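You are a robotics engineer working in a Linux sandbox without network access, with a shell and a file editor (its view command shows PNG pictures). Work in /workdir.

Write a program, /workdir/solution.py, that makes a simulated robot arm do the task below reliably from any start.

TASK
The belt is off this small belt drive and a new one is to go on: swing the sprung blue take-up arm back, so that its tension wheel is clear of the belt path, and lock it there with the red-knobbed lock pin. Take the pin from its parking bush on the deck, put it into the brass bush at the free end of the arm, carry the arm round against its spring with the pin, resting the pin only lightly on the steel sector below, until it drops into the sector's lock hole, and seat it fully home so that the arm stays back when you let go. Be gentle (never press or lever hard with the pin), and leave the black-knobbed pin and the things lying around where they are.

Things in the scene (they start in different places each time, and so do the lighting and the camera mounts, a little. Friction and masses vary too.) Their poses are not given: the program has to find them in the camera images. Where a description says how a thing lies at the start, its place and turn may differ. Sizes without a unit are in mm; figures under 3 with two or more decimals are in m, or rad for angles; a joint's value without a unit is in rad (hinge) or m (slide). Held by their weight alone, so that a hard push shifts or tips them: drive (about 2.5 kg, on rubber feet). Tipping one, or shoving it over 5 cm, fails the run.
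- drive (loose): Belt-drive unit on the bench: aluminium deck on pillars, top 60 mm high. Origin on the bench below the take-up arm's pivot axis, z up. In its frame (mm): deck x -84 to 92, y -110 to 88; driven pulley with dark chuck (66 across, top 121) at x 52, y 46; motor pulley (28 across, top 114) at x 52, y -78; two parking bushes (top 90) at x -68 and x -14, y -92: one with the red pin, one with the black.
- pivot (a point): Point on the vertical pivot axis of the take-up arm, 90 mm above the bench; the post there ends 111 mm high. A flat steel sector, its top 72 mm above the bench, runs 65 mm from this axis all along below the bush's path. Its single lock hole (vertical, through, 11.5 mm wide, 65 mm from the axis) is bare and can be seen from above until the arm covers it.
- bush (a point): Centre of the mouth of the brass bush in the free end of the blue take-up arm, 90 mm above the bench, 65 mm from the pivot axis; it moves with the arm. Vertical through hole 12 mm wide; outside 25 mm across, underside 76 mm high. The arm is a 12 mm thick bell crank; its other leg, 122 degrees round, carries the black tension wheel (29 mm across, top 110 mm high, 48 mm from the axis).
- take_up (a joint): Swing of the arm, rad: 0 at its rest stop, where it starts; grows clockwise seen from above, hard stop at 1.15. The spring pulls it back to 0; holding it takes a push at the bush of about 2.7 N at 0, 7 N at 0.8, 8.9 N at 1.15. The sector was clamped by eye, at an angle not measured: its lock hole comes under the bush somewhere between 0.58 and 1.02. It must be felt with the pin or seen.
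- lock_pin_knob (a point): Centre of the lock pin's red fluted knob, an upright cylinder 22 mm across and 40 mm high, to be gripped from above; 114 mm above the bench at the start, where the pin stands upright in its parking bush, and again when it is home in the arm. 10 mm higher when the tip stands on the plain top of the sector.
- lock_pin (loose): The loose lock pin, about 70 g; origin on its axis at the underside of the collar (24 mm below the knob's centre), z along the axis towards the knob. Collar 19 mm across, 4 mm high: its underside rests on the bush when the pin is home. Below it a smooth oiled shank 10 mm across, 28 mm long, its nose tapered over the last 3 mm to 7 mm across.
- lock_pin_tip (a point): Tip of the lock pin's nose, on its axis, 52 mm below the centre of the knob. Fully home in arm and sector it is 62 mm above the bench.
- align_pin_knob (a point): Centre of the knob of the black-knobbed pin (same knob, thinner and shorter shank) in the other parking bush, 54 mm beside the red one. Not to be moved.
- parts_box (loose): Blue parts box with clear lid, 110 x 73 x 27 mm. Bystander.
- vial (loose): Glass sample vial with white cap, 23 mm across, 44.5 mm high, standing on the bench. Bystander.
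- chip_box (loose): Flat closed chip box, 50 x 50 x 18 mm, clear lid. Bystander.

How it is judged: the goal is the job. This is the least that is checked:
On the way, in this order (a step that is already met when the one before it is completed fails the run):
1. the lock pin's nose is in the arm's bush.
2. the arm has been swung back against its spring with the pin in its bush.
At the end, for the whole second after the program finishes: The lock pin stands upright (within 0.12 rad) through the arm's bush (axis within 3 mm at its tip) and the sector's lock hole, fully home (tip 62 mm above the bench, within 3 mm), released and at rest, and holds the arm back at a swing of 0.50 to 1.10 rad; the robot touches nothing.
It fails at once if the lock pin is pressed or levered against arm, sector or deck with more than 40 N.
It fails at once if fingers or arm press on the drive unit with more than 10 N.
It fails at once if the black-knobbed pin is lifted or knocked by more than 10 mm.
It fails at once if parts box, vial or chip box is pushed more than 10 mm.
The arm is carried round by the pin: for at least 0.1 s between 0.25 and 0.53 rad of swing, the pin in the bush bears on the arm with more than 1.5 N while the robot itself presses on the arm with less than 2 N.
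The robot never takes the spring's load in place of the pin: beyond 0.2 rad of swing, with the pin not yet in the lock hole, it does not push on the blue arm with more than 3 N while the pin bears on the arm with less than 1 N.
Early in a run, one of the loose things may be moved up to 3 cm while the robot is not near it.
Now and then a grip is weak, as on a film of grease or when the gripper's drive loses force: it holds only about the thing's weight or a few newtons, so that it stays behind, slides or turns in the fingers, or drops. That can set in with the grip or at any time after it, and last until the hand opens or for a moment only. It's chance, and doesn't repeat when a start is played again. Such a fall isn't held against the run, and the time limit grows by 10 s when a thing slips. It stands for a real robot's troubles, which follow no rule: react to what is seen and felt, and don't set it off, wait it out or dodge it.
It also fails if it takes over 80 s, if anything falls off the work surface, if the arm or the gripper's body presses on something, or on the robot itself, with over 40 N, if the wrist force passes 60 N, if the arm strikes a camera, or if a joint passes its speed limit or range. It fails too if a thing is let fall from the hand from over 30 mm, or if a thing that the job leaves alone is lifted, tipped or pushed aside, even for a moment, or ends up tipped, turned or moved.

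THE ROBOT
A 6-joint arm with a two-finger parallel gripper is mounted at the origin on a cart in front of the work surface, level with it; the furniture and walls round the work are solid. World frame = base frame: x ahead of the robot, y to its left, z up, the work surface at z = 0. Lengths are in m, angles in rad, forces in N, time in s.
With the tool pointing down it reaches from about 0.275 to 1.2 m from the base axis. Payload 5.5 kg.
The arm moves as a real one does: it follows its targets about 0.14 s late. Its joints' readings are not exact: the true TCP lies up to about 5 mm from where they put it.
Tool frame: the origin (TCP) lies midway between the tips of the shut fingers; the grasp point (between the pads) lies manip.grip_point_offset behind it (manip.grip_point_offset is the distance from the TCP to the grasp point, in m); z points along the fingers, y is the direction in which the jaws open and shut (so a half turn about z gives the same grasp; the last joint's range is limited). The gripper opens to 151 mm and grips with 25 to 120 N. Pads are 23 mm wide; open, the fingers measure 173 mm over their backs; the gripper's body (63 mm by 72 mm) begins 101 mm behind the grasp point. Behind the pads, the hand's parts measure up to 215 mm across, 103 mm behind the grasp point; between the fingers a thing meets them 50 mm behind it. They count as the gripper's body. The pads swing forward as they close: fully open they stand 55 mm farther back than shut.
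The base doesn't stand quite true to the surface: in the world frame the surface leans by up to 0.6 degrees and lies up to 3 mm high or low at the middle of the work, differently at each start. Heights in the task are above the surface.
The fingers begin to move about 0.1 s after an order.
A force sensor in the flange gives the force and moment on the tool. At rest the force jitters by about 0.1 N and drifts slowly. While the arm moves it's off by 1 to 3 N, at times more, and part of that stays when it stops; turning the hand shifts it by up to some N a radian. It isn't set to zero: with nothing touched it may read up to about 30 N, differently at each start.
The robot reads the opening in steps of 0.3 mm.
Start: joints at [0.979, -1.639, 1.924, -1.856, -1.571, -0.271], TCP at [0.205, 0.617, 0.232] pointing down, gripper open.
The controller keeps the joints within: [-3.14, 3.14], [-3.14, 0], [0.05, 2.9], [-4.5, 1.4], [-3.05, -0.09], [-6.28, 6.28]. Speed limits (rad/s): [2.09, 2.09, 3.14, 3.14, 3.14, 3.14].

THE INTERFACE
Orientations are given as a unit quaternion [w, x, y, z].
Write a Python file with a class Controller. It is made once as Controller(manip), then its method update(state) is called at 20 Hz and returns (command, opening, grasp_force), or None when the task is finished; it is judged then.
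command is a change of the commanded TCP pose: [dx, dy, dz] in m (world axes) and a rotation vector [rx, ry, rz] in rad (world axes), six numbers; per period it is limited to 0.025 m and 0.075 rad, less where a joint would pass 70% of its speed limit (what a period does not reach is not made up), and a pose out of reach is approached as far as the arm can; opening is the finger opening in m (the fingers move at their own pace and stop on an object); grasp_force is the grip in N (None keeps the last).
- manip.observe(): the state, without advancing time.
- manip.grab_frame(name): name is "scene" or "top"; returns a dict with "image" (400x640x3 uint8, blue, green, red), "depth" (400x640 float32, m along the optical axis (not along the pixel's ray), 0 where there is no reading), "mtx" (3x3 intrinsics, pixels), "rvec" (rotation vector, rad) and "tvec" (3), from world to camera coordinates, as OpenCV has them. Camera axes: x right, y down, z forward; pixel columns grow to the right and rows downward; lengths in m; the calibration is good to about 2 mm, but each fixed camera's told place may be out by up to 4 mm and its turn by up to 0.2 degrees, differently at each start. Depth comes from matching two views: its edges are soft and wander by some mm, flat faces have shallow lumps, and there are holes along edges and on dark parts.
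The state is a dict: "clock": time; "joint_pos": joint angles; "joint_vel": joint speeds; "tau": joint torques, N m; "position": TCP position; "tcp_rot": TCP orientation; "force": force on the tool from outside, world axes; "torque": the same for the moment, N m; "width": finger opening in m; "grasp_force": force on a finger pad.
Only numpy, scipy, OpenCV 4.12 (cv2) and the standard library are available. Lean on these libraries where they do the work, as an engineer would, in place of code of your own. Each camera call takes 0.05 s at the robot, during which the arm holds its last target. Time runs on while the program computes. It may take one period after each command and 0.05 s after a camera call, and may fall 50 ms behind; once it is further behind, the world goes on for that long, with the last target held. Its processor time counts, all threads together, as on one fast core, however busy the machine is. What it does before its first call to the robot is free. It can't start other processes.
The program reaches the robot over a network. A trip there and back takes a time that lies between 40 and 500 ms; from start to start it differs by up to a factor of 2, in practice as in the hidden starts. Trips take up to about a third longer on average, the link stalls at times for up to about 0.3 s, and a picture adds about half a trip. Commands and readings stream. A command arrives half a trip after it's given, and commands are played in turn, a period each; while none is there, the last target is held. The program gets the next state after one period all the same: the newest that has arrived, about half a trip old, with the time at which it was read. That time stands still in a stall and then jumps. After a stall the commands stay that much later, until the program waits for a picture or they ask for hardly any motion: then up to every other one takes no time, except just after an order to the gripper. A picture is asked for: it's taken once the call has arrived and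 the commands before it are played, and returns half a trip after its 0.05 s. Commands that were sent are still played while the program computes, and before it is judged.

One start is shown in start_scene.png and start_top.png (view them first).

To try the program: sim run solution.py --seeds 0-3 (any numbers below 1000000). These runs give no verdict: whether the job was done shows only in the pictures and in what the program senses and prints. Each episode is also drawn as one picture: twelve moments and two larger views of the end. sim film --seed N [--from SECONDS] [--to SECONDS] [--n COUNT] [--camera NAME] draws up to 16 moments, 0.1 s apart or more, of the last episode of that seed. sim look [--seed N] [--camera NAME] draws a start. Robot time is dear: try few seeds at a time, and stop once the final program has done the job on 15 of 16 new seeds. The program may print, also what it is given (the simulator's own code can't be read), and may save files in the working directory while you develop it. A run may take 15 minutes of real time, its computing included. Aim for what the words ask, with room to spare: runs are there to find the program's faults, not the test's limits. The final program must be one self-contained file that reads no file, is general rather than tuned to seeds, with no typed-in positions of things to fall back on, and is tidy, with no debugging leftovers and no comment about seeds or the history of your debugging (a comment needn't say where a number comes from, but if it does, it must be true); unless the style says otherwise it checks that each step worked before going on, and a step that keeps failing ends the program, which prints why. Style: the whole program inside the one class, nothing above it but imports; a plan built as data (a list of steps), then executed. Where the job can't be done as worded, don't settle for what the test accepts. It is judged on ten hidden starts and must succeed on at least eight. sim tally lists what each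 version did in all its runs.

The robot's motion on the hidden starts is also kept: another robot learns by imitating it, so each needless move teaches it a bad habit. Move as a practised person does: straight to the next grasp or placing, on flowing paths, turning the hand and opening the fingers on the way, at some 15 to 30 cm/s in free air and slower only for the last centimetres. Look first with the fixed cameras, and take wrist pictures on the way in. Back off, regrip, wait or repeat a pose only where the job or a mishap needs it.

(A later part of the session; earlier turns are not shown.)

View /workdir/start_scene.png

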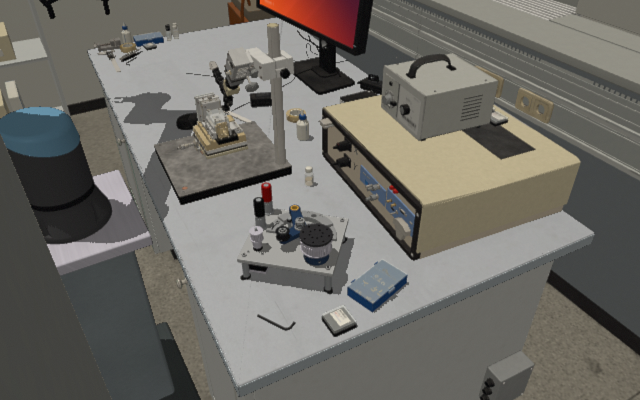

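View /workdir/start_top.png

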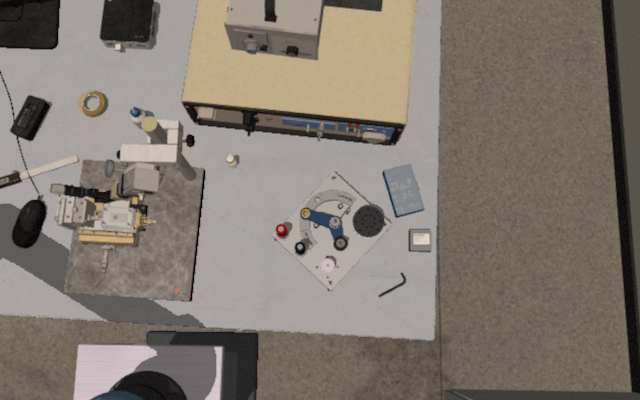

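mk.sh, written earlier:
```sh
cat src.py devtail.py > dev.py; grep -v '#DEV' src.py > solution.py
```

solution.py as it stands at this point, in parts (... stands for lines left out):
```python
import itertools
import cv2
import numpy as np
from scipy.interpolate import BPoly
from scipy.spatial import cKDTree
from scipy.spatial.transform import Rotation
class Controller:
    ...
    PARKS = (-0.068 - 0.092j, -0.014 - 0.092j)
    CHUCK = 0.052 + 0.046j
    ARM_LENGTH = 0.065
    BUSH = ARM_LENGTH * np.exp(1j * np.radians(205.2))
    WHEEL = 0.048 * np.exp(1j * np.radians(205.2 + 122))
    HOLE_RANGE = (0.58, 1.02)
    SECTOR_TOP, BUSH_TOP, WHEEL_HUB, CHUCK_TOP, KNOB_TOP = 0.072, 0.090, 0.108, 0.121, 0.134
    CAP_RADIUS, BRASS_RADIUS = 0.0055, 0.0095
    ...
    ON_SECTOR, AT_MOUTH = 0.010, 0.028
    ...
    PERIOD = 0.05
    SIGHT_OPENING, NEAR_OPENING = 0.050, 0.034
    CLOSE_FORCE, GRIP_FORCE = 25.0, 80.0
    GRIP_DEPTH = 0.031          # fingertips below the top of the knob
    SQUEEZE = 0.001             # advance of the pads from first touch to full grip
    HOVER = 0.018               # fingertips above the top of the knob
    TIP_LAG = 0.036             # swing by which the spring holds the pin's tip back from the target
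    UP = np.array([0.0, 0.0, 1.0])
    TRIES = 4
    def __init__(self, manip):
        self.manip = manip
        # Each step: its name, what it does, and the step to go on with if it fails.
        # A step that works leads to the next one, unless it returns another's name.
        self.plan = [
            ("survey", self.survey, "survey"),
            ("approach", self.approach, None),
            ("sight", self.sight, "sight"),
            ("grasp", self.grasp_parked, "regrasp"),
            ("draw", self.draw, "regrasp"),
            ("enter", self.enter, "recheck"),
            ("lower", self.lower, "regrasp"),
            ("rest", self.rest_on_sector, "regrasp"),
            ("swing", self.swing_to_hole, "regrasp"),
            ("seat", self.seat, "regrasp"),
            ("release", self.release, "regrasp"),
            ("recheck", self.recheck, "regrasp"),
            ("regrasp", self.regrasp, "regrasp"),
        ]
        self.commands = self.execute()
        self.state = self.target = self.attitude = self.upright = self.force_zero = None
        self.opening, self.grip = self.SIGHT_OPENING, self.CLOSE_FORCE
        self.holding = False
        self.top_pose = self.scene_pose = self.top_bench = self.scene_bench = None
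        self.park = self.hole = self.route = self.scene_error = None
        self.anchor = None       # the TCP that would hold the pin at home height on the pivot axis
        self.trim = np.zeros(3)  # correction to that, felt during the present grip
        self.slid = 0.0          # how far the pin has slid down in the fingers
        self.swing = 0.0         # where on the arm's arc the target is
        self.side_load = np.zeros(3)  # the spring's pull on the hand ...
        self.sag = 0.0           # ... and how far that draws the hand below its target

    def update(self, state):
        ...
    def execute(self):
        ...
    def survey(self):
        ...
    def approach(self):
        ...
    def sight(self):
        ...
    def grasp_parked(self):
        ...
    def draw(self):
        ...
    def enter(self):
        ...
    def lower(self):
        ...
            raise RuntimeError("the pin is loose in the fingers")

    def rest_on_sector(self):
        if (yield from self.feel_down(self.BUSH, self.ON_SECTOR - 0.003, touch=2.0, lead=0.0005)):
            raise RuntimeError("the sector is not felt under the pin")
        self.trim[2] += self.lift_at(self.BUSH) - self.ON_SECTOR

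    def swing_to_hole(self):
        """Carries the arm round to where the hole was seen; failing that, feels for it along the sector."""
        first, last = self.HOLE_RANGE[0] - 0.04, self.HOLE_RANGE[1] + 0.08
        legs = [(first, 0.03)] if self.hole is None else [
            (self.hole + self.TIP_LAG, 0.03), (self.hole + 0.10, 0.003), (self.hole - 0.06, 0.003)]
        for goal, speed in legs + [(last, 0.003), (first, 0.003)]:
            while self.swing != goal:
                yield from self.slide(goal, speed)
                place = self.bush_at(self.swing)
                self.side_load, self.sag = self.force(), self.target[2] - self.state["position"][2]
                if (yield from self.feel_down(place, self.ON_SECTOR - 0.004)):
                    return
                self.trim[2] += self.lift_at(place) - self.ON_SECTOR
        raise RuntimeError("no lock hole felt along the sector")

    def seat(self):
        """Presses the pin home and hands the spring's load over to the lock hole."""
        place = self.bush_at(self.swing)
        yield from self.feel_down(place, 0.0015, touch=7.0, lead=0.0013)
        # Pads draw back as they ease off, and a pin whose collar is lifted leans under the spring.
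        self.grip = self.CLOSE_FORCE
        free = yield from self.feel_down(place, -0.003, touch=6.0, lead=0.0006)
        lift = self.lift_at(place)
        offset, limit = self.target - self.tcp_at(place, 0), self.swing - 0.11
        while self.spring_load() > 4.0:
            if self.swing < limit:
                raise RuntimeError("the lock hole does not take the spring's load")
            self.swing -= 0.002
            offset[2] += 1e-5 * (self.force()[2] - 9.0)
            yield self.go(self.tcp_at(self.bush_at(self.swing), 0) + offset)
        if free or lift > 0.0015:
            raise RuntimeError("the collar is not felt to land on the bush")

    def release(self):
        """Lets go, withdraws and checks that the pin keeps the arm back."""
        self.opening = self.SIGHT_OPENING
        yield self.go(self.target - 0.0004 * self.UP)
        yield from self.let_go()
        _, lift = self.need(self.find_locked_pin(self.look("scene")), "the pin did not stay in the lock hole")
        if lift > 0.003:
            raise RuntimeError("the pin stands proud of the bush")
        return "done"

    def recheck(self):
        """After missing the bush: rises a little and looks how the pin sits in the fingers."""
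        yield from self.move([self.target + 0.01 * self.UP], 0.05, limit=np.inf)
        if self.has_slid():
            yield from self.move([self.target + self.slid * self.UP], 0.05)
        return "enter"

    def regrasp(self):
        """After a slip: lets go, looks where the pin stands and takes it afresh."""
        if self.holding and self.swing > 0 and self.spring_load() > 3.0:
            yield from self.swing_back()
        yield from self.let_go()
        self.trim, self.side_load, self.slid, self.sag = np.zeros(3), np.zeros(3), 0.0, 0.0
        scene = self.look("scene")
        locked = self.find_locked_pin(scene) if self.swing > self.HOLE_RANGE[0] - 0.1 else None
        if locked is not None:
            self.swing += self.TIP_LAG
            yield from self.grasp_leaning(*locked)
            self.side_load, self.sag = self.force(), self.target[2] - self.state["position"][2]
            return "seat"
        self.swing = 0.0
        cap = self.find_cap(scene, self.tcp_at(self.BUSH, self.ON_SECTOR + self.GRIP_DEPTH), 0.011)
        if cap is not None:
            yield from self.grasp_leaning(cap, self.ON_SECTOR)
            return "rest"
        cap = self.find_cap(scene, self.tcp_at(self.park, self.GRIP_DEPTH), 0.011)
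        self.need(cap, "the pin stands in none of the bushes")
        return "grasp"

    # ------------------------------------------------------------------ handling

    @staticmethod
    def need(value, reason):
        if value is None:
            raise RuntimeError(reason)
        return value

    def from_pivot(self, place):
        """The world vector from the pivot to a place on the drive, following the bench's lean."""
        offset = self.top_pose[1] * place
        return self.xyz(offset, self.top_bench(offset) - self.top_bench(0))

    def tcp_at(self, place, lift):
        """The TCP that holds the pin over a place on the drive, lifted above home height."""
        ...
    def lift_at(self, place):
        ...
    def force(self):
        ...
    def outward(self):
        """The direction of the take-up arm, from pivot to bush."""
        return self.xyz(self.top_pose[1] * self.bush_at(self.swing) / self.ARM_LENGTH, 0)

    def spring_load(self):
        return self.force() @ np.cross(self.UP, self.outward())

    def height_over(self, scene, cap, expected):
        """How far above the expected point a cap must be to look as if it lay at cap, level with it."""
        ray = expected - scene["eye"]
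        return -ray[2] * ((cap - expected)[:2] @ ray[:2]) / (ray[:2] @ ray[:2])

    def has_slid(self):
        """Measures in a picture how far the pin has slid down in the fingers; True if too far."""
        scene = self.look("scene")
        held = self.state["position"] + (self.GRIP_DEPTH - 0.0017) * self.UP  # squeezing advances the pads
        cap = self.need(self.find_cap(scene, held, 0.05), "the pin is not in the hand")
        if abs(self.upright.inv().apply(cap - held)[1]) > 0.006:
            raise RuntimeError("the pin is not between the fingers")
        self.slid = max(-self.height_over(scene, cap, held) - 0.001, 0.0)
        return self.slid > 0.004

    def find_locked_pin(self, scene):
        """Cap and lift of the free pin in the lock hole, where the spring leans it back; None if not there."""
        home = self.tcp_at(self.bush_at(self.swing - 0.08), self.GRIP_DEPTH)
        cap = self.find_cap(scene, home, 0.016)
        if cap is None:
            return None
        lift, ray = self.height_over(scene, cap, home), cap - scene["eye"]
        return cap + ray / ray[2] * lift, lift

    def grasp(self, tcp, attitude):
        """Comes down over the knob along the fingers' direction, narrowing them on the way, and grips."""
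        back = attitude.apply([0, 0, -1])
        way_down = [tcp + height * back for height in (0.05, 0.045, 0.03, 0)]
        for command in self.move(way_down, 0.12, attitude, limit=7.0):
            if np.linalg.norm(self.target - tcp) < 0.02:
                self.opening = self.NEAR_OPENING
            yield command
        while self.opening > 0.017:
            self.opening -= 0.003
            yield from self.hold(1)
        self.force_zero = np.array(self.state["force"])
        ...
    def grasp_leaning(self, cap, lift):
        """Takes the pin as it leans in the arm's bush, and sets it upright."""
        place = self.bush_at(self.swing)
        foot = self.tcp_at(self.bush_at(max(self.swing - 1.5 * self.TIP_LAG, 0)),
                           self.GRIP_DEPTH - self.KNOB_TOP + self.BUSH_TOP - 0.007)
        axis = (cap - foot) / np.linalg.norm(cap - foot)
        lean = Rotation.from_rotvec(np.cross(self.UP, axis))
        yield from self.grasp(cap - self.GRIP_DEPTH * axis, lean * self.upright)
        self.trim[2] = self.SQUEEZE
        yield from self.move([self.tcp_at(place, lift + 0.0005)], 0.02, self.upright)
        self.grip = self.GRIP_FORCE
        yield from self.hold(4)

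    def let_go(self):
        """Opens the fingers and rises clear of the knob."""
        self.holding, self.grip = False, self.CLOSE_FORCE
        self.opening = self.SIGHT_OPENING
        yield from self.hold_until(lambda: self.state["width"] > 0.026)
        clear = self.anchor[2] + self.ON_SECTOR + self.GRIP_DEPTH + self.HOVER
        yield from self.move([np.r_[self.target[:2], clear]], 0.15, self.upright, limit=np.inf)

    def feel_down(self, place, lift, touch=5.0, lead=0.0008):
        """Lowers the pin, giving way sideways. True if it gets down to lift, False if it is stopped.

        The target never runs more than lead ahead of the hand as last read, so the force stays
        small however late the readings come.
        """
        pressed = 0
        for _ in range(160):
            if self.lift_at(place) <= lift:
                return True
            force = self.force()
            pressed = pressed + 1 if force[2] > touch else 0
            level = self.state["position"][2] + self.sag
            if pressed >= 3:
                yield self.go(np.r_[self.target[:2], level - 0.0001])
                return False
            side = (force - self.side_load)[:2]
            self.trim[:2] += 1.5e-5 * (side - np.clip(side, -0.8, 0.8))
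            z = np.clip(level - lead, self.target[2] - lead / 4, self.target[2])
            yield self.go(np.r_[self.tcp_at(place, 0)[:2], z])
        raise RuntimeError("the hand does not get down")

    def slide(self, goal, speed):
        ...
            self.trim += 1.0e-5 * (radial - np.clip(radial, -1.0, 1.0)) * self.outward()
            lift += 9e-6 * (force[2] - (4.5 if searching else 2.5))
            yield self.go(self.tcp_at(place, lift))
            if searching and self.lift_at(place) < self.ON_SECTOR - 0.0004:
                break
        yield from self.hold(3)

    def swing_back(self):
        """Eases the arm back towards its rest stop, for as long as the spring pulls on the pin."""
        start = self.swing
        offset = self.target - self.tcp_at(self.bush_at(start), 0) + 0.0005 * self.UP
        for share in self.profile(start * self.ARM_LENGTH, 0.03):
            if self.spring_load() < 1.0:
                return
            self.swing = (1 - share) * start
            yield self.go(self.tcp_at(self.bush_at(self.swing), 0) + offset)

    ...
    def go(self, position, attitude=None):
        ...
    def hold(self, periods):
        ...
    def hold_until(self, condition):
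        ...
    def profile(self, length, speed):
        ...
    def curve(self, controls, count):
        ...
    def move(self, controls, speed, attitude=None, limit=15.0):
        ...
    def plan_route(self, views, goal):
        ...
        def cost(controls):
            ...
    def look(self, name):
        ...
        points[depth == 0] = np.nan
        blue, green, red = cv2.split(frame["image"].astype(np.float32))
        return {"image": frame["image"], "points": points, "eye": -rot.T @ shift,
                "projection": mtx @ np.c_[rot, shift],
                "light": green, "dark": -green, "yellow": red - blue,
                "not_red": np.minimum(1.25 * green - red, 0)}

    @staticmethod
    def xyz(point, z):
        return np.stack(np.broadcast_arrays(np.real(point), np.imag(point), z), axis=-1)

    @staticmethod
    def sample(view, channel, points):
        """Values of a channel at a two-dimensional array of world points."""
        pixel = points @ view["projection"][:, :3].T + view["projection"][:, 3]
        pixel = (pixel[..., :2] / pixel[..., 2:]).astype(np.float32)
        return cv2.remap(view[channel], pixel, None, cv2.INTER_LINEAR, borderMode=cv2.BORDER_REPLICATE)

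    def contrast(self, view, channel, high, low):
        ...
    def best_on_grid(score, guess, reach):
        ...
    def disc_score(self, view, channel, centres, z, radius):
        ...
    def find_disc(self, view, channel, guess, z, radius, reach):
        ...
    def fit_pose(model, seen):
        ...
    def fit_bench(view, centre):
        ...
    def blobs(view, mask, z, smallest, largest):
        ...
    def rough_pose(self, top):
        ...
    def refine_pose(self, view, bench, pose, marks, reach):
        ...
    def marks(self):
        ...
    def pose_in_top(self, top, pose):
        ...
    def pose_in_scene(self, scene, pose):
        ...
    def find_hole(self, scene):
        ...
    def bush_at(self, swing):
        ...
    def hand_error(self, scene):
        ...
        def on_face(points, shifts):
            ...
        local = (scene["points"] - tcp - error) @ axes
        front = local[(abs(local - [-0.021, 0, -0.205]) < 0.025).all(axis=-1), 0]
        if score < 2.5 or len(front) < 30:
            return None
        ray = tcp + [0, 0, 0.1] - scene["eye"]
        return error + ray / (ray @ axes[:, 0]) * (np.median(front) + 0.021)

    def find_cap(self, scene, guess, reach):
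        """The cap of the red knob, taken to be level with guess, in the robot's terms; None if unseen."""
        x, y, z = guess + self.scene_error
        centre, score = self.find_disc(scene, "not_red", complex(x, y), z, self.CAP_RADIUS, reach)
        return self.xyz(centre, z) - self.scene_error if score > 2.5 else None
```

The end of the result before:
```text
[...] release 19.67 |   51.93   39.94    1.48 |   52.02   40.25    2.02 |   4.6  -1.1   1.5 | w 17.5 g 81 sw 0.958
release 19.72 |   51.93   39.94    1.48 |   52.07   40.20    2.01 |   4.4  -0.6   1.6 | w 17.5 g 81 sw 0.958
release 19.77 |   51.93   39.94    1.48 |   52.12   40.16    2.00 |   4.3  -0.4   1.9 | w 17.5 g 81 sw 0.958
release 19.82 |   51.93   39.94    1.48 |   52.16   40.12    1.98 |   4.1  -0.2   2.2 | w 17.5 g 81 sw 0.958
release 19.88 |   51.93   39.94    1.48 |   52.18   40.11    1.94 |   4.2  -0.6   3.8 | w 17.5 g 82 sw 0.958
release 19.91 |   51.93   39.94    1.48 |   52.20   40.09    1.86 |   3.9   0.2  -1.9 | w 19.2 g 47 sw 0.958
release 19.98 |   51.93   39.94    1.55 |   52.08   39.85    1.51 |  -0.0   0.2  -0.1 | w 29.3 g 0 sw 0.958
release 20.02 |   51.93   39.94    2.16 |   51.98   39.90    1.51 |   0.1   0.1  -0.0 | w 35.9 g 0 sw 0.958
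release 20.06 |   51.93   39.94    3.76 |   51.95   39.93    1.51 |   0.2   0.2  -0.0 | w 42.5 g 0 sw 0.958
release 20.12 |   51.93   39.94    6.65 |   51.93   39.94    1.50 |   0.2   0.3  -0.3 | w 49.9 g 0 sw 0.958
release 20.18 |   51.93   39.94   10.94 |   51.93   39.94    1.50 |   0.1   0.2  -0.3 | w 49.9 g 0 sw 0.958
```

```bash
cd /workdir; python3 - <<'E'
s=open('src.py').read()
def rep(a,b):
    global s
    assert s.count(a)==1,a
    s=s.replace(a,b)
rep('''        # Pads draw back as they ease off, and a pin whose collar is lifted leans under the spring.
        self.grip = self.CLOSE_FORCE
''','')
a=s.index("        offset, limit = self.target - self.tcp_at(place, 0)");b=s.index("        if free or lift")
s=s[:a]+'''        # The hand springs up as the load comes off it, and a pin whose collar is lifted leans
        # under the spring: so the target sinks by as much, which keeps the collar pressed down.
        for count in itertools.count(1):
            if self.spring_load() < 3.5:
                break
            if count > 50:
                raise RuntimeError("the lock hole does not take the spring's load")
            self.swing -= 0.002
            yield self.go(self.tcp_at(self.bush_at(self.swing), lift - 0.0005 + self.sag * max(1 - count / 12, 0)))
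'''+s[b:]
rep('''        self.opening = self.SIGHT_OPENING
        yield self.go(self.target - 0.0004 * self.UP)
''','''        yield self.go(self.target - 0.0002 * self.UP)  # the pads draw back as they open
''')
rep('''        home = self.tcp_at(self.bush_at(self.swing - 0.08), self.GRIP_DEPTH)''','''        home = self.tcp_at(self.bush_at(self.swing - 0.06), self.GRIP_DEPTH - self.trim[2])''')
rep('''fingers."""
        yield from self.move([self.target + 0.01''','''fingers."""
        if not self.holding:
            return "regrasp"
        yield from self.move([self.target + 0.01''')
open('src.py','w').write(s)
E
cat > fault.py <<'E'
Dev=Controller
class Controller(Dev):
    MAP=FAULTS
    fault=None;done=False;loose=False
    def find_hole(s,v):
        s.fault=s.MAP.get(s.id);print('FAULT',s.fault);h=super().find_hole(v)
        return {'nohole':None,'late':h+.06,'early':h-.07}.get(s.fault,h)
    def enter(s):
        if s.fault=='miss' and not s.done: s.done=True;s.trim+=s.upright.apply([.004,.001,0])
        return (yield from super().enter())
    def update(s,st):
        r=super().update(st)
        if r is None: return r
        trig={'l_swing':s.tag=='swing' and s.swing>.45,'l_seat':s.tag=='seat','l_draw':s.tag=='draw','l_lower':s.tag=='lower'}.get(s.fault)
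        if trig and not s.done: s.done=s.loose=True
        if r[1]>.03: s.loose=False
        return (r[0],.0235,r[2]) if s.loose else r
E
sh mk.sh; (cat dev.py; echo "FAULTS={'9295':'miss','2759':'l_swing','692':'l_seat','8491':'nohole','21028':'l_swing','4237':'late'}"; cat fault.py) > devf.py; sim run devf.py --seeds 0-5 | grep -v -e drawn -e ' cap [0-9]'
```

```text
seed 0: ran (27.02 s, 0.12 s of it while the program computed)
  peaks (forces smoothed over 0.04 s; joint_speed as a share of its limit): {'wrist_N': 9.62, 'joint_speed': 0.49}
  printed:
    id 9295
    FAULT miss
     0.3 survey (0.484-0.382j) -154.5619 (-0.014-0.092j) 0.644 6.5276
     4.9 sight 6.9727 [-3.06 -2.51 12.7 ]
     6.2 grasp 0.0205 24.5079 [-0.47  0.19  4.94]
     14.0 sector 10.1574 [1.34 0.45 1.  ]
     15.9 over hole 0.68 10.1373 6.587 [1.05 0.32 1.16]
     20.0 seat False 0.2166 [1.08 0.31 1.16]
     22.1 locked lift -0.8378
    22.1 s: arm locked back at 0.65 rad.
    back dir [ 0.77 -0.64 -0.  ]
      t 22.5 [-0.07 -3.76 -0.  ] slope -0.002
    INSPECT swing 0.607 0.621 cap z 134.3 cap-hole(rad,back) (0.3+3.6j) tilt/hole 0.046 tilt/bush 0.033 drive moved [0.2  0.45]
    {'survey': 0.1, 'approach': 2.7, 'sight': 0.7, 'grasp': 2.0, 'draw': 5.0, 'enter': 8.5, 'lower': 1.2, 'rest': 4.6, 'swing': 8.7, 'seat': 9.4, 'release': 8.1, 'inspect': 4.6}
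seed 1: ran (59.21 s, 0.07 s of it while the program computed)
  peaks (forces smoothed over 0.04 s; joint_speed as a share of its limit): {'wrist_N': 13.09, 'joint_speed': 0.48}
  printed:
    id 2759
    FAULT l_swing
     0.3 survey (0.494-0.282j) -111.7463 (-0.014-0.092j) 0.88 5.8932
     4.7 sight 8.6491 [-2.19  5.22 15.42]
     6.0 grasp 0.0205 24.4848 [-1.56  1.1   3.9 ]
     11.2 sector 10.1413 [-0.01  0.01  1.  ]
     13.6 over hole 0.916 10.6047 7.9809 [-0.15 -0.1   1.14]
     15.9 over hole 0.98 9.8902 8.2501 [-0.68 -0.53  1.37]
     20.3 over hole 0.82 10.5246 3.6364 [-1.11 -0.9   0.72]
     26.5 over hole 1.0783 9.5573 8.7122 [-2.55 -2.08  0.95]
     27.9 over hole 1.1 10.0036 8.741 [-2.76 -2.2   0.01]
     40.8 over hole 0.54 10.5962 2.5873 [-3.52 -2.83 -0.37]
    41.2 s: swing failed: no lock hole felt along the sector
     45.2 grasp 0.0208 18.3849 [-0.16 -0.06  3.44]
     46.1 sector 10.8727 [0.   0.03 1.  ]
     48.6 over hole 0.916 10.5007 7.9045 [-0.    0.07  1.87]
     52.2 seat False 0.7842 [-0.    0.07  1.87]
     54.9 locked lift 0.4314
    54.9 s: arm locked back at 0.87 rad.
    back dir [ 0.41 -0.91 -0.  ]
      t 55.1 [-0.72 -4.45 -0.  ] slope -0.062
    INSPECT swing 0.831 0.837 cap z 133.3 cap-hole(rad,back) (1.3+5.4j) tilt/hole 0.078 tilt/bush 0.054 drive moved [0.6 1. ]
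    {'survey': 0.2, 'approach': 2.6, 'sight': 0.4, 'grasp': 3.7, 'draw': 4.7, 'enter': 2.6, 'lower': 1.2, 'rest': 5.8, 'swing': 13.2, 'regrasp': 13.4, 'seat': 12.8, 'release': 8.3, 'inspect': 2.9}
seed 2: ran (41.68 s, 0.06 s of it while the program computed)
  peaks (forces smoothed over 0.04 s; joint_speed as a share of its limit): {'wrist_N': 12.52, 'joint_speed': 0.49}
  printed:
    id 692
    FAULT l_seat
     0.4 survey (0.45-0.318j) -119.5595 (-0.068-0.092j) 0.948 6.3511
     4.9 sight 8.6416 [-1.45 -2.11 18.61]
     6.2 grasp 0.0205 24.7274 [-1.44  1.9   7.33]
     11.8 sector 10.0488 [-0.  0.  1.]
     14.4 over hole 0.984 10.3646 8.1229 [-0.    0.01  1.05]
    26.8 s: seat failed: the hand does not get down
     28.7 locked lift 2.2878
     30.0 grasp 0.0233 23.88 [ 5.21 -1.71 -0.31]
     31.8 seat False 2.1684 [0.4  0.29 1.  ]
    31.8 s: seat failed: the collar is not felt to land on the bush
     33.2 locked lift 1.2774
     34.6 grasp 0.0219 24.2539 [ 4.78 -1.66  1.59]
     35.9 seat False 1.2729 [-0.25  0.18  1.  ]
     37.3 locked lift 0.9925
    37.3 s: arm locked back at 0.87 rad.
    back dir [ 0.53 -0.85 -0.  ]
      t 37.5 [ 2.22 -5.2  -0.  ] slope -0.149
    INSPECT swing 0.892 0.899 cap z 134.4 cap-hole(rad,back) (-0.3+11.8j) tilt/hole 0.178 tilt/bush 0.164 drive moved [0.45 0.63]
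    {'survey': 0.1, 'approach': 2.2, 'sight': 0.6, 'grasp': 1.5, 'draw': 7.7, 'enter': 1.8, 'lower': 1.0, 'rest': 4.9, 'swing': 11.1, 'seat': 10.3, 'regrasp': 7.2, 'release': 11.6, 'inspect': 3.3}
seed 3: ran (29.71 s, 0.06 s of it while the program computed)
  peaks (forces smoothed over 0.04 s; joint_speed as a share of its limit): {'wrist_N': 15.71, 'joint_speed': 0.47}
  printed:
    id 8491
    FAULT nohole
     0.2 survey (0.437-0.368j) -137.2031 (-0.068-0.092j) None 6.9143
     4.7 sight 7.9899 [-0.53 -0.42 14.75]
     6.0 grasp 0.0205 24.4416 [-0.29  0.47  5.86]
     10.8 sector 9.9727 [-0.02 -0.01  1.  ]
     12.4 over hole 0.54 10.3011 7.7857 [-0.02 -0.01  0.97]
     19.9 over hole 0.8546 9.5249 7.7671 [0.06 0.02 1.07]
     22.6 seat False 0.281 [0.09 0.03 1.07]
     25.4 locked lift 0.693
    25.4 s: arm locked back at 0.79 rad.
    back dir [ 0.69 -0.73 -0.  ]
      t 25.5 [ 2.15 -4.02 -0.  ] slope -0.081
    INSPECT swing 0.742 0.763 cap z 134.5 cap-hole(rad,back) (0.1+5j) tilt/hole 0.069 tilt/bush 0.045 drive moved [0.6  1.28]
    {'survey': 0.1, 'approach': 3.6, 'sight': 0.2, 'grasp': 1.4, 'draw': 5.9, 'enter': 2.7, 'lower': 1.0, 'rest': 4.6, 'swing': 16.2, 'seat': 14.5, 'release': 8.1, 'inspect': 2.9}
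seed 4: ran (51.37 s, 0.05 s of it while the program computed)
  peaks (forces smoothed over 0.04 s; joint_speed as a share of its limit): {'wrist_N': 13.01, 'joint_speed': 0.48}
  printed:
    id 21028
    FAULT l_swing
     0.3 survey (0.472-0.331j) -151.5971 (-0.068-0.092j) 0.764 6.8599
     5.2 sight 7.0473 [-2.67  3.3   8.77]
     6.5 grasp 0.0205 24.5149 [-0.79  0.9   3.27]
     12.1 sector 9.9542 [0.05 0.   1.  ]
     14.3 over hole 0.8 9.7748 6.2084 [-0.33 -0.08  0.95]
     16.7 over hole 0.864 9.9177 7.4061 [-1.23 -0.17  0.21]
     21.0 over hole 0.704 10.2191 3.9048 [-2.49 -0.36 -0.21]
     25.9 over hole 0.8962 9.5171 7.3964 [-3.28 -0.5  -0.3 ]
     28.0 over hole 0.9546 10.0062 0.624 [-3.88 -0.5  -1.45]
     32.6 seat True -3.0099 [-3.88 -0.51 -1.45]
    32.6 s: seat failed: the collar is not felt to land on the bush
     35.9 grasp 0.0205 24.6913 [0.21 0.06 1.84]
     37.6 sector 9.4509 [-0.01  0.01  1.  ]
     39.8 over hole 0.8 10.2175 7.4288 [-0.2  -0.09  0.45]
     44.0 seat False 0.3525 [ 0.23 -0.09  0.45]
     46.8 locked lift 1.3614
    46.8 s: arm locked back at 0.74 rad.
    back dir [ 0.8 -0.6 -0. ]
      t 47.0 [ 4.51 -2.62 -0.  ] slope -0.032
    INSPECT swing 0.689 0.713 cap z 134.6 cap-hole(rad,back) (-0.1+6.4j) tilt/hole 0.091 tilt/bush 0.045 drive moved [0.28 0.2 ]
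    {'survey': 0.2, 'approach': 3.8, 'sight': 0.6, 'grasp': 2.1, 'draw': 3.9, 'enter': 2.5, 'lower': 1.2, 'rest': 4.6, 'swing': 12.7, 'seat': 12.7, 'regrasp': 2.1, 'release': 7.2, 'inspect': 3.3}
seed 5: ran (29.68 s, 0.1 s of it while the program computed)
  peaks (forces smoothed over 0.04 s; joint_speed as a share of its limit): {'wrist_N': 15.71, 'joint_speed': 0.48}
  printed:
    id 4237
    FAULT late
     0.5 survey (0.458-0.362j) -142.2023 (-0.068-0.092j) 1.056 7.7567
     5.1 sight 8.4379 [-1.92  0.48  8.05]
     6.4 grasp 0.0205 24.8765 [-1.54  1.89  7.67]
     11.6 sector 10.1769 [ 0.03 -0.    1.  ]
     14.4 over hole 1.092 10.564 9.2346 [ 0.03 -0.    1.18]
     16.7 over hole 1.156 10.3229 12.6077 [0.15 0.   1.37]
     19.6 over hole 1.0451 9.5199 7.3723 [ 0.74 -0.    1.69]
     22.4 seat False 0.0413 [0.73 0.24 1.69]
     25.2 locked lift 0.678
    25.2 s: arm locked back at 0.98 rad.
    back dir [ 0.85 -0.53 -0.  ]
      t 25.4 [ 1.75 -2.38 -0.  ] slope -0.045
    INSPECT swing 0.939 0.948 cap z 134.4 cap-hole(rad,back) (-0.3+9j) tilt/hole 0.133 tilt/bush 0.033 drive moved [0.28 0.  ]
    {'survey': 0.2, 'approach': 3.7, 'sight': 0.7, 'grasp': 2.0, 'draw': 8.0, 'enter': 1.9, 'lower': 1.0, 'rest': 5.3, 'swing': 15.1, 'seat': 16.2, 'release': 8.1, 'inspect': 2.6}
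6 run
```

```bash
cd /workdir; cat > ed.py <<'E'
import re
s=open('src.py').read()
def rep(a,b):
    global s
    assert s.count(a)==1,a
    s=s.replace(a,b)
def meth(name,new):
    global s
    m=re.search(r'    def %s\(.*?\n\n(?=    (def|@|#) ?)'%name,s,re.S);s=s[:m.start()]+new.strip('\n')+'\n\n'+s[m.end():]
def save(): open('src.py','w').write(s)
E
python3 - <<'E'
from ed import *
meth('swing_to_hole','''
    def swing_to_hole(self):
        """Carries the arm round to where the hole was seen; failing that, feels for it along the sector."""
        first, last = self.HOLE_RANGE
        if self.hole is None:
            start, goals = first - 0.04, [last + 0.08]
        else:
            start, goals = self.hole + self.TIP_LAG, [self.hole + 0.10, self.hole - 0.06]
        yield from self.slide(start, 0.03)
        if (yield from self.try_hole()):
            return
        if self.state["grasp_force"] < self.GRIP_FORCE / 2 or np.linalg.norm(self.pin_in_hand()) > 0.002:
            raise RuntimeError("the pin has shifted in the fingers")
        self.hole = None
        for goal in goals:
            while self.swing != goal:
                yield from self.slide(goal, 0.003)
                if (yield from self.try_hole()):
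                    return
        raise RuntimeError("no lock hole felt along the sector")
''')
rep('''    def swing_back(''','''    def try_hole(self):
        """True if the pin's nose goes down into the sector here."""
        place = self.bush_at(self.swing)
        self.take_load()
        self.note("over hole", self.swing, self.lift_at(place) * 1e3, self.spring_load(), self.trim * 1e3) #DEV
        if (yield from self.feel_down(place, self.ON_SECTOR - 0.004)):
            if self.hole is None:
                self.hole = self.swing - self.TIP_LAG
            return True
        self.trim[2] += self.lift_at(place) - self.ON_SECTOR
        return False

    def swing_back(''')
rep('''            self.side_load, self.sag = self.force(), self.target[2] - self.state["position"][2]
''','''            self.take_load()
''')
rep('''    def height_over(''','''    def take_load(self):
        """Notes the spring's present pull on the hand, and the sag that it causes."""
        self.side_load = self.force() * [1, 1, 0]
        self.sag = self.target[2] - self.state["position"][2]

    def height_over(''')
meth('height_over','''
    def pin_in_hand(self):
        """How far the cap lies aside of and below its place in a sound grip, from a picture."""
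        scene = self.look("scene")
        held = self.state["position"] + (self.GRIP_DEPTH - 1.5 * self.SQUEEZE) * self.UP
        cap = self.need(self.find_cap(scene, held, 0.05), "the pin is not in the hand")
        cap = self.onto_plane(scene, cap, held, self.upright.apply([1, 0, 0]))
        self.note("in hand", self.upright.inv().apply(cap - held)[1:] * 1e3) #DEV
        return self.upright.inv().apply(cap - held)[1:]
''')
meth('has_slid','''
    def has_slid(self):
        """Measures how far the pin has slid down in the fingers; True if too far."""
        aside, below = self.pin_in_hand()
        if abs(aside) > 0.006:
            raise RuntimeError("the pin is not between the fingers")
        self.slid = max(below - 0.0015, 0.0)
        return self.slid > 0.0035
''')
meth('find_locked_pin','''
    def find_locked_pin(self, scene):
        """Cap, lift and lean of the free pin in the lock hole; None if it is not there.

        The spring can only lean it back along the arm's arc.
        """
        home, behind = (self.anchor + self.from_pivot(self.bush_at(self.hole - back)) + self.GRIP_DEPTH * self.UP
                        for back in (0.0115, 0.09))
        cap = self.find_cap(scene, behind, 0.016)
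        if cap is None:
            return None
        cap = self.onto_plane(scene, cap, home, np.cross(self.UP, behind - home))
        lean = np.hypot(*(cap - home)[:2]) / (self.KNOB_TOP - self.SECTOR_TOP)
        self.note("locked lift, lean", (cap - home)[2] * 1e3, lean) #DEV
        return cap, cap[2] - home[2], lean
''')
rep('''        _, lift = self.need''','''        _, lift, lean = self.need''')
rep('''        if lift > 0.003:
            raise RuntimeError("the pin stands proud of the bush")''','''        if lift > 0.003 or lean > 0.115:
            raise RuntimeError("the pin does not sit square on the bush")''')
rep('''        if free or lift > 0.0015:
            raise RuntimeError("the collar is not felt to land on the bush")
''','''        if free or lift > 0.002:
            raise RuntimeError("the collar is not felt to land on the bush")
        if abs(self.swing - self.hole) < 0.04:
            self.hole = self.swing
''')
rep('''if self.swing > self.HOLE_RANGE[0] - 0.1 else None''','''if self.swing > 0 and self.hole is not None else None''')
rep('''            self.swing += self.TIP_LAG
            yield from self.grasp_leaning(*locked)
''','''            cap, lift, _ = locked
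            self.swing = self.hole + self.TIP_LAG
            yield from self.grasp_leaning(cap, max(lift, 0.0))
''')
rep("1.5 * self.TIP_LAG","2 * self.TIP_LAG")
rep("[2] + self.sag\n","[2] + (self.sag if self.spring_load() > 3.0 else 0.0)\n")
rep('''    def find_cap(''','''    @staticmethod
    def onto_plane(view, point, origin, normal):
        """The point moved along the line of sight onto a plane."""
        ray = point - view["eye"]
        return point + ray * ((origin - point) @ normal) / (ray @ normal)

    def find_cap(''')
save()
E
sh mk.sh; (cat dev.py; echo "FAULTS={'9295':'l_seat','2759':'l_swing','692':'l_seat','8491':'early','21028':'l_lower','4237':'l_draw'}"; cat fault.py) > devf.py; sim run devf.py --seeds 0-5 | grep -v -e drawn -e ' cap [0-9]' -e peaks -e 'back dir' -e printed
```

```text
seed 0: ran (32.66 s, 0.06 s of it while the program computed)
    id 9295
    FAULT l_seat
     0.3 survey (0.484-0.382j) -154.5619 (-0.014-0.092j) 0.644 6.5276
     4.9 sight 6.9681 [-3.97 -2.57 12.12]
     6.2 grasp 0.0205 24.5139 [-0.78  0.84  3.23]
     7.1 in hand [-0.56  1.55]
     9.7 in hand [-0.83  0.56]
     11.7 sector 10.1515 [0.11 0.02 1.  ]
     13.7 over hole 0.68 10.1829 6.7988 [0.11 0.02 1.15]
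     18.9 seat True -3.1351 [-0.4  -4.34  1.15]
    18.9 s: seat failed: the collar is not felt to land on the bush
     20.3 locked lift, lean 2.9567 0.2171
     21.7 grasp 0.0205 24.8991 [ 1.66 -1.6  -2.  ]
     26.1 seat False -1.1311 [-0.03  0.08  1.  ]
     27.9 locked lift, lean -0.6153 0.0755
    27.9 s: arm locked back at 0.67 rad.
      t 28.1 [ 1.72 -3.75 -0.  ] slope -0.004
    INSPECT swing 0.606 0.618 cap z 134.3 cap-hole(rad,back) (0.2+5.3j) tilt/hole 0.074 tilt/bush 0.033 drive moved [0.2  0.45]
    {'survey': 0.1, 'approach': 2.8, 'sight': 0.6, 'grasp': 1.7, 'draw': 3.9, 'enter': 2.3, 'lower': 1.1, 'rest': 5.4, 'swing': 9.0, 'seat': 8.9, 'regrasp': 3.5, 'release': 7.8, 'inspect': 3.7}
seed 1: ran (42.56 s, 0.1 s of it while the program computed)
    id 2759
    FAULT l_swing
     0.3 survey (0.494-0.282j) -111.7463 (-0.014-0.092j) 0.88 5.8932
     4.7 sight 8.653 [-3.19  5.52 14.74]
     6.0 grasp 0.0205 24.4847 [-0.53  0.28  5.45]
     6.9 in hand [0.4  1.94]
     9.4 in hand [-0.02  0.82]
     11.2 sector 10.1223 [-0.01  0.01  1.  ]
     13.7 over hole 0.916 10.6475 8.0869 [-0.12 -0.06  1.12]
    14.1 s: swing failed: the pin has shifted in the fingers
     18.9 grasp 0.0205 24.53 [-1.03  0.42  3.41]
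     20.1 sector 9.7512 [-0.02  0.    1.  ]
     22.6 over hole 0.916 9.3977 7.9143 [-0.18 -0.15  0.75]
     27.7 seat True -3.0798 [-0.18 -0.16  0.75]
    28.3 s: seat failed: the collar is not felt to land on the bush
     29.8 locked lift, lean 6.3965 0.2575
     31.1 grasp 0.0205 24.7062 [-2.04  0.77 -0.56]
     36.1 seat False -0.8652 [-0.01 -0.    1.  ]
     38.1 locked lift, lean -0.4254 0.0742
    38.1 s: arm locked back at 0.89 rad.
      t 38.3 [-0.16 -4.68 -0.  ] slope -0.052
    INSPECT swing 0.834 0.841 cap z 134.0 cap-hole(rad,back) (0.3+4.6j) tilt/hole 0.062 tilt/bush 0.027 drive moved [0.6  0.85]
    {'survey': 0.2, 'approach': 2.6, 'sight': 0.4, 'grasp': 4.0, 'draw': 5.5, 'enter': 2.5, 'lower': 1.3, 'rest': 5.9, 'swing': 12.8, 'regrasp': 12.3, 'seat': 10.1, 'release': 7.6, 'inspect': 4.4}
seed 2: ran (38.5 s, 0.12 s of it while the program computed)
    id 692
    FAULT l_seat
     0.4 survey (0.45-0.318j) -119.5595 (-0.068-0.092j) 0.948 6.3511
     4.9 sight 8.6404 [-1.66 -2.11 18.3 ]
     6.3 grasp 0.0208 19.2754 [-1.15  1.09  9.73]
     7.2 in hand [-0.15  1.7 ]
     9.8 in hand [-0.09 -0.11]
     11.8 sector 10.0532 [-0.   -0.01  1.  ]
     14.4 over hole 0.984 10.3519 7.8855 [-0.03 -0.03  1.05]
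    26.2 s: seat failed: the hand does not get down
     28.3 locked lift, lean 2.2179 0.1979
     29.7 grasp 0.0205 24.875 [ 0.4  -0.64 -0.46]
     32.0 seat False 0.5149 [-0.09  0.02  1.  ]
     34.1 locked lift, lean 0.8133 0.0532
    34.1 s: arm locked back at 0.95 rad.
      t 34.3 [ 2.07 -3.42 -0.  ] slope -0.059
    INSPECT swing 0.900 0.911 cap z 134.1 cap-hole(rad,back) (0.6+5j) tilt/hole 0.069 tilt/bush 0.039 drive moved [0.45 0.6 ]
    {'survey': 0.1, 'approach': 2.5, 'sight': 0.6, 'grasp': 1.4, 'draw': 9.9, 'enter': 2.4, 'lower': 1.2, 'rest': 4.8, 'swing': 11.0, 'seat': 10.8, 'regrasp': 6.9, 'release': 7.5, 'inspect': 3.2}
seed 3: ran (24.95 s, 0.07 s of it while the program computed)
    id 8491
    FAULT early
     0.2 survey (0.437-0.368j) -137.2031 (-0.068-0.092j) 0.738 6.9143
     4.7 sight 7.9851 [ 0.33 -0.39 15.23]
     6.0 grasp 0.0205 24.4395 [-0.34  0.57  5.73]
     6.8 in hand [0.   1.22]
     9.3 in hand [-0.36 -0.19]
     11.0 sector 9.9542 [-0.02 -0.    1.  ]
     13.2 over hole 0.774 10.3802 8.4962 [-0.03 -0.01  0.95]
     13.8 in hand [-0.6   0.35]
     15.6 over hole 0.838 9.6093 7.6177 [0.   0.   0.95]
     18.3 seat False 0.3823 [0.03 0.   0.95]
     20.6 locked lift, lean 0.2049 0.0735
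    20.6 s: arm locked back at 0.80 rad.
      t 20.7 [ 2.33 -4.1  -0.  ] slope -0.079
    INSPECT swing 0.737 0.765 cap z 134.5 cap-hole(rad,back) (0.2+5.2j) tilt/hole 0.072 tilt/bush 0.045 drive moved [0.6  1.28]
    {'survey': 0.1, 'approach': 3.2, 'sight': 0.4, 'grasp': 1.3, 'draw': 5.8, 'enter': 2.7, 'lower': 1.1, 'rest': 5.2, 'swing': 12.8, 'seat': 12.1, 'release': 8.5, 'inspect': 2.4}
seed 4: ran (28.11 s, 0.06 s of it while the program computed)
    id 21028
    FAULT l_lower
     0.3 survey (0.472-0.331j) -151.5971 (-0.068-0.092j) 0.764 6.8599
     5.1 sight 7.0897 [-0.85  3.45  9.76]
     6.4 grasp 0.0205 24.5109 [-0.81  0.46  3.61]
     7.3 in hand [0.07 0.95]
     9.8 in hand [ 0.22 -0.82]
    10.4 s: lower failed: the pin is loose in the fingers
     13.1 grasp 0.0205 24.925 [-0.22  0.21  4.87]
     14.6 sector 9.6927 [-0.  0.  1.]
     16.8 over hole 0.8 10.2491 7.2784 [-0.03 -0.    0.69]
     20.7 seat False 0.3185 [0.02 0.14 0.69]
     23.6 locked lift, lean 1.369 0.0441
    23.6 s: arm locked back at 0.74 rad.
      t 23.8 [ 3.43 -2.1  -0.  ] slope -0.041
    INSPECT swing 0.688 0.709 cap z 134.6 cap-hole(rad,back) (-0.2+4.8j) tilt/hole 0.065 tilt/bush 0.043 drive moved [0.28 0.4 ]
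    {'survey': 0.2, 'approach': 4.1, 'sight': 0.8, 'grasp': 1.9, 'draw': 3.7, 'enter': 2.2, 'lower': 0.9, 'regrasp': 4.9, 'rest': 4.9, 'swing': 9.6, 'seat': 13.8, 'release': 7.2, 'inspect': 2.7}
seed 5: ran (30.03 s, 0.05 s of it while the program computed)
    id 4237
    FAULT l_draw
     0.5 survey (0.458-0.362j) -142.2023 (-0.068-0.092j) 0.996 7.7567
     5.1 sight 8.4379 [-1.92  0.48  8.05]
     6.4 grasp 0.0205 24.8765 [-1.86  1.97  7.45]
     7.2 in hand [-0.25 34.63]
    8.1 s: draw failed: the pin slid in the fingers
     10.8 grasp 0.0208 18.8574 [-0.73  1.53 10.17]
     11.6 in hand [0.03 1.74]
     14.0 in hand [0.11 0.4 ]
     15.9 sector 10.1788 [ 0.02 -0.01  1.  ]
     18.6 over hole 1.032 10.5539 8.687 [ 0.01 -0.01  1.18]
     22.9 seat False 0.6263 [ 0.46 -0.01  1.18]
     25.5 locked lift, lean 1.5961 0.044
    25.5 s: arm locked back at 0.98 rad.
      t 25.7 [ 3.36 -2.25 -0.  ] slope -0.039
    INSPECT swing 0.936 0.945 cap z 134.2 cap-hole(rad,back) (0.2+5.2j) tilt/hole 0.072 tilt/bush 0.051 drive moved [0.28 0.  ]
    {'survey': 0.2, 'approach': 3.7, 'sight': 0.7, 'grasp': 1.8, 'draw': 10.3, 'regrasp': 1.4, 'enter': 2.3, 'lower': 1.0, 'rest': 5.0, 'swing': 10.8, 'seat': 12.0, 'release': 7.3, 'inspect': 3.8}
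6 run
```

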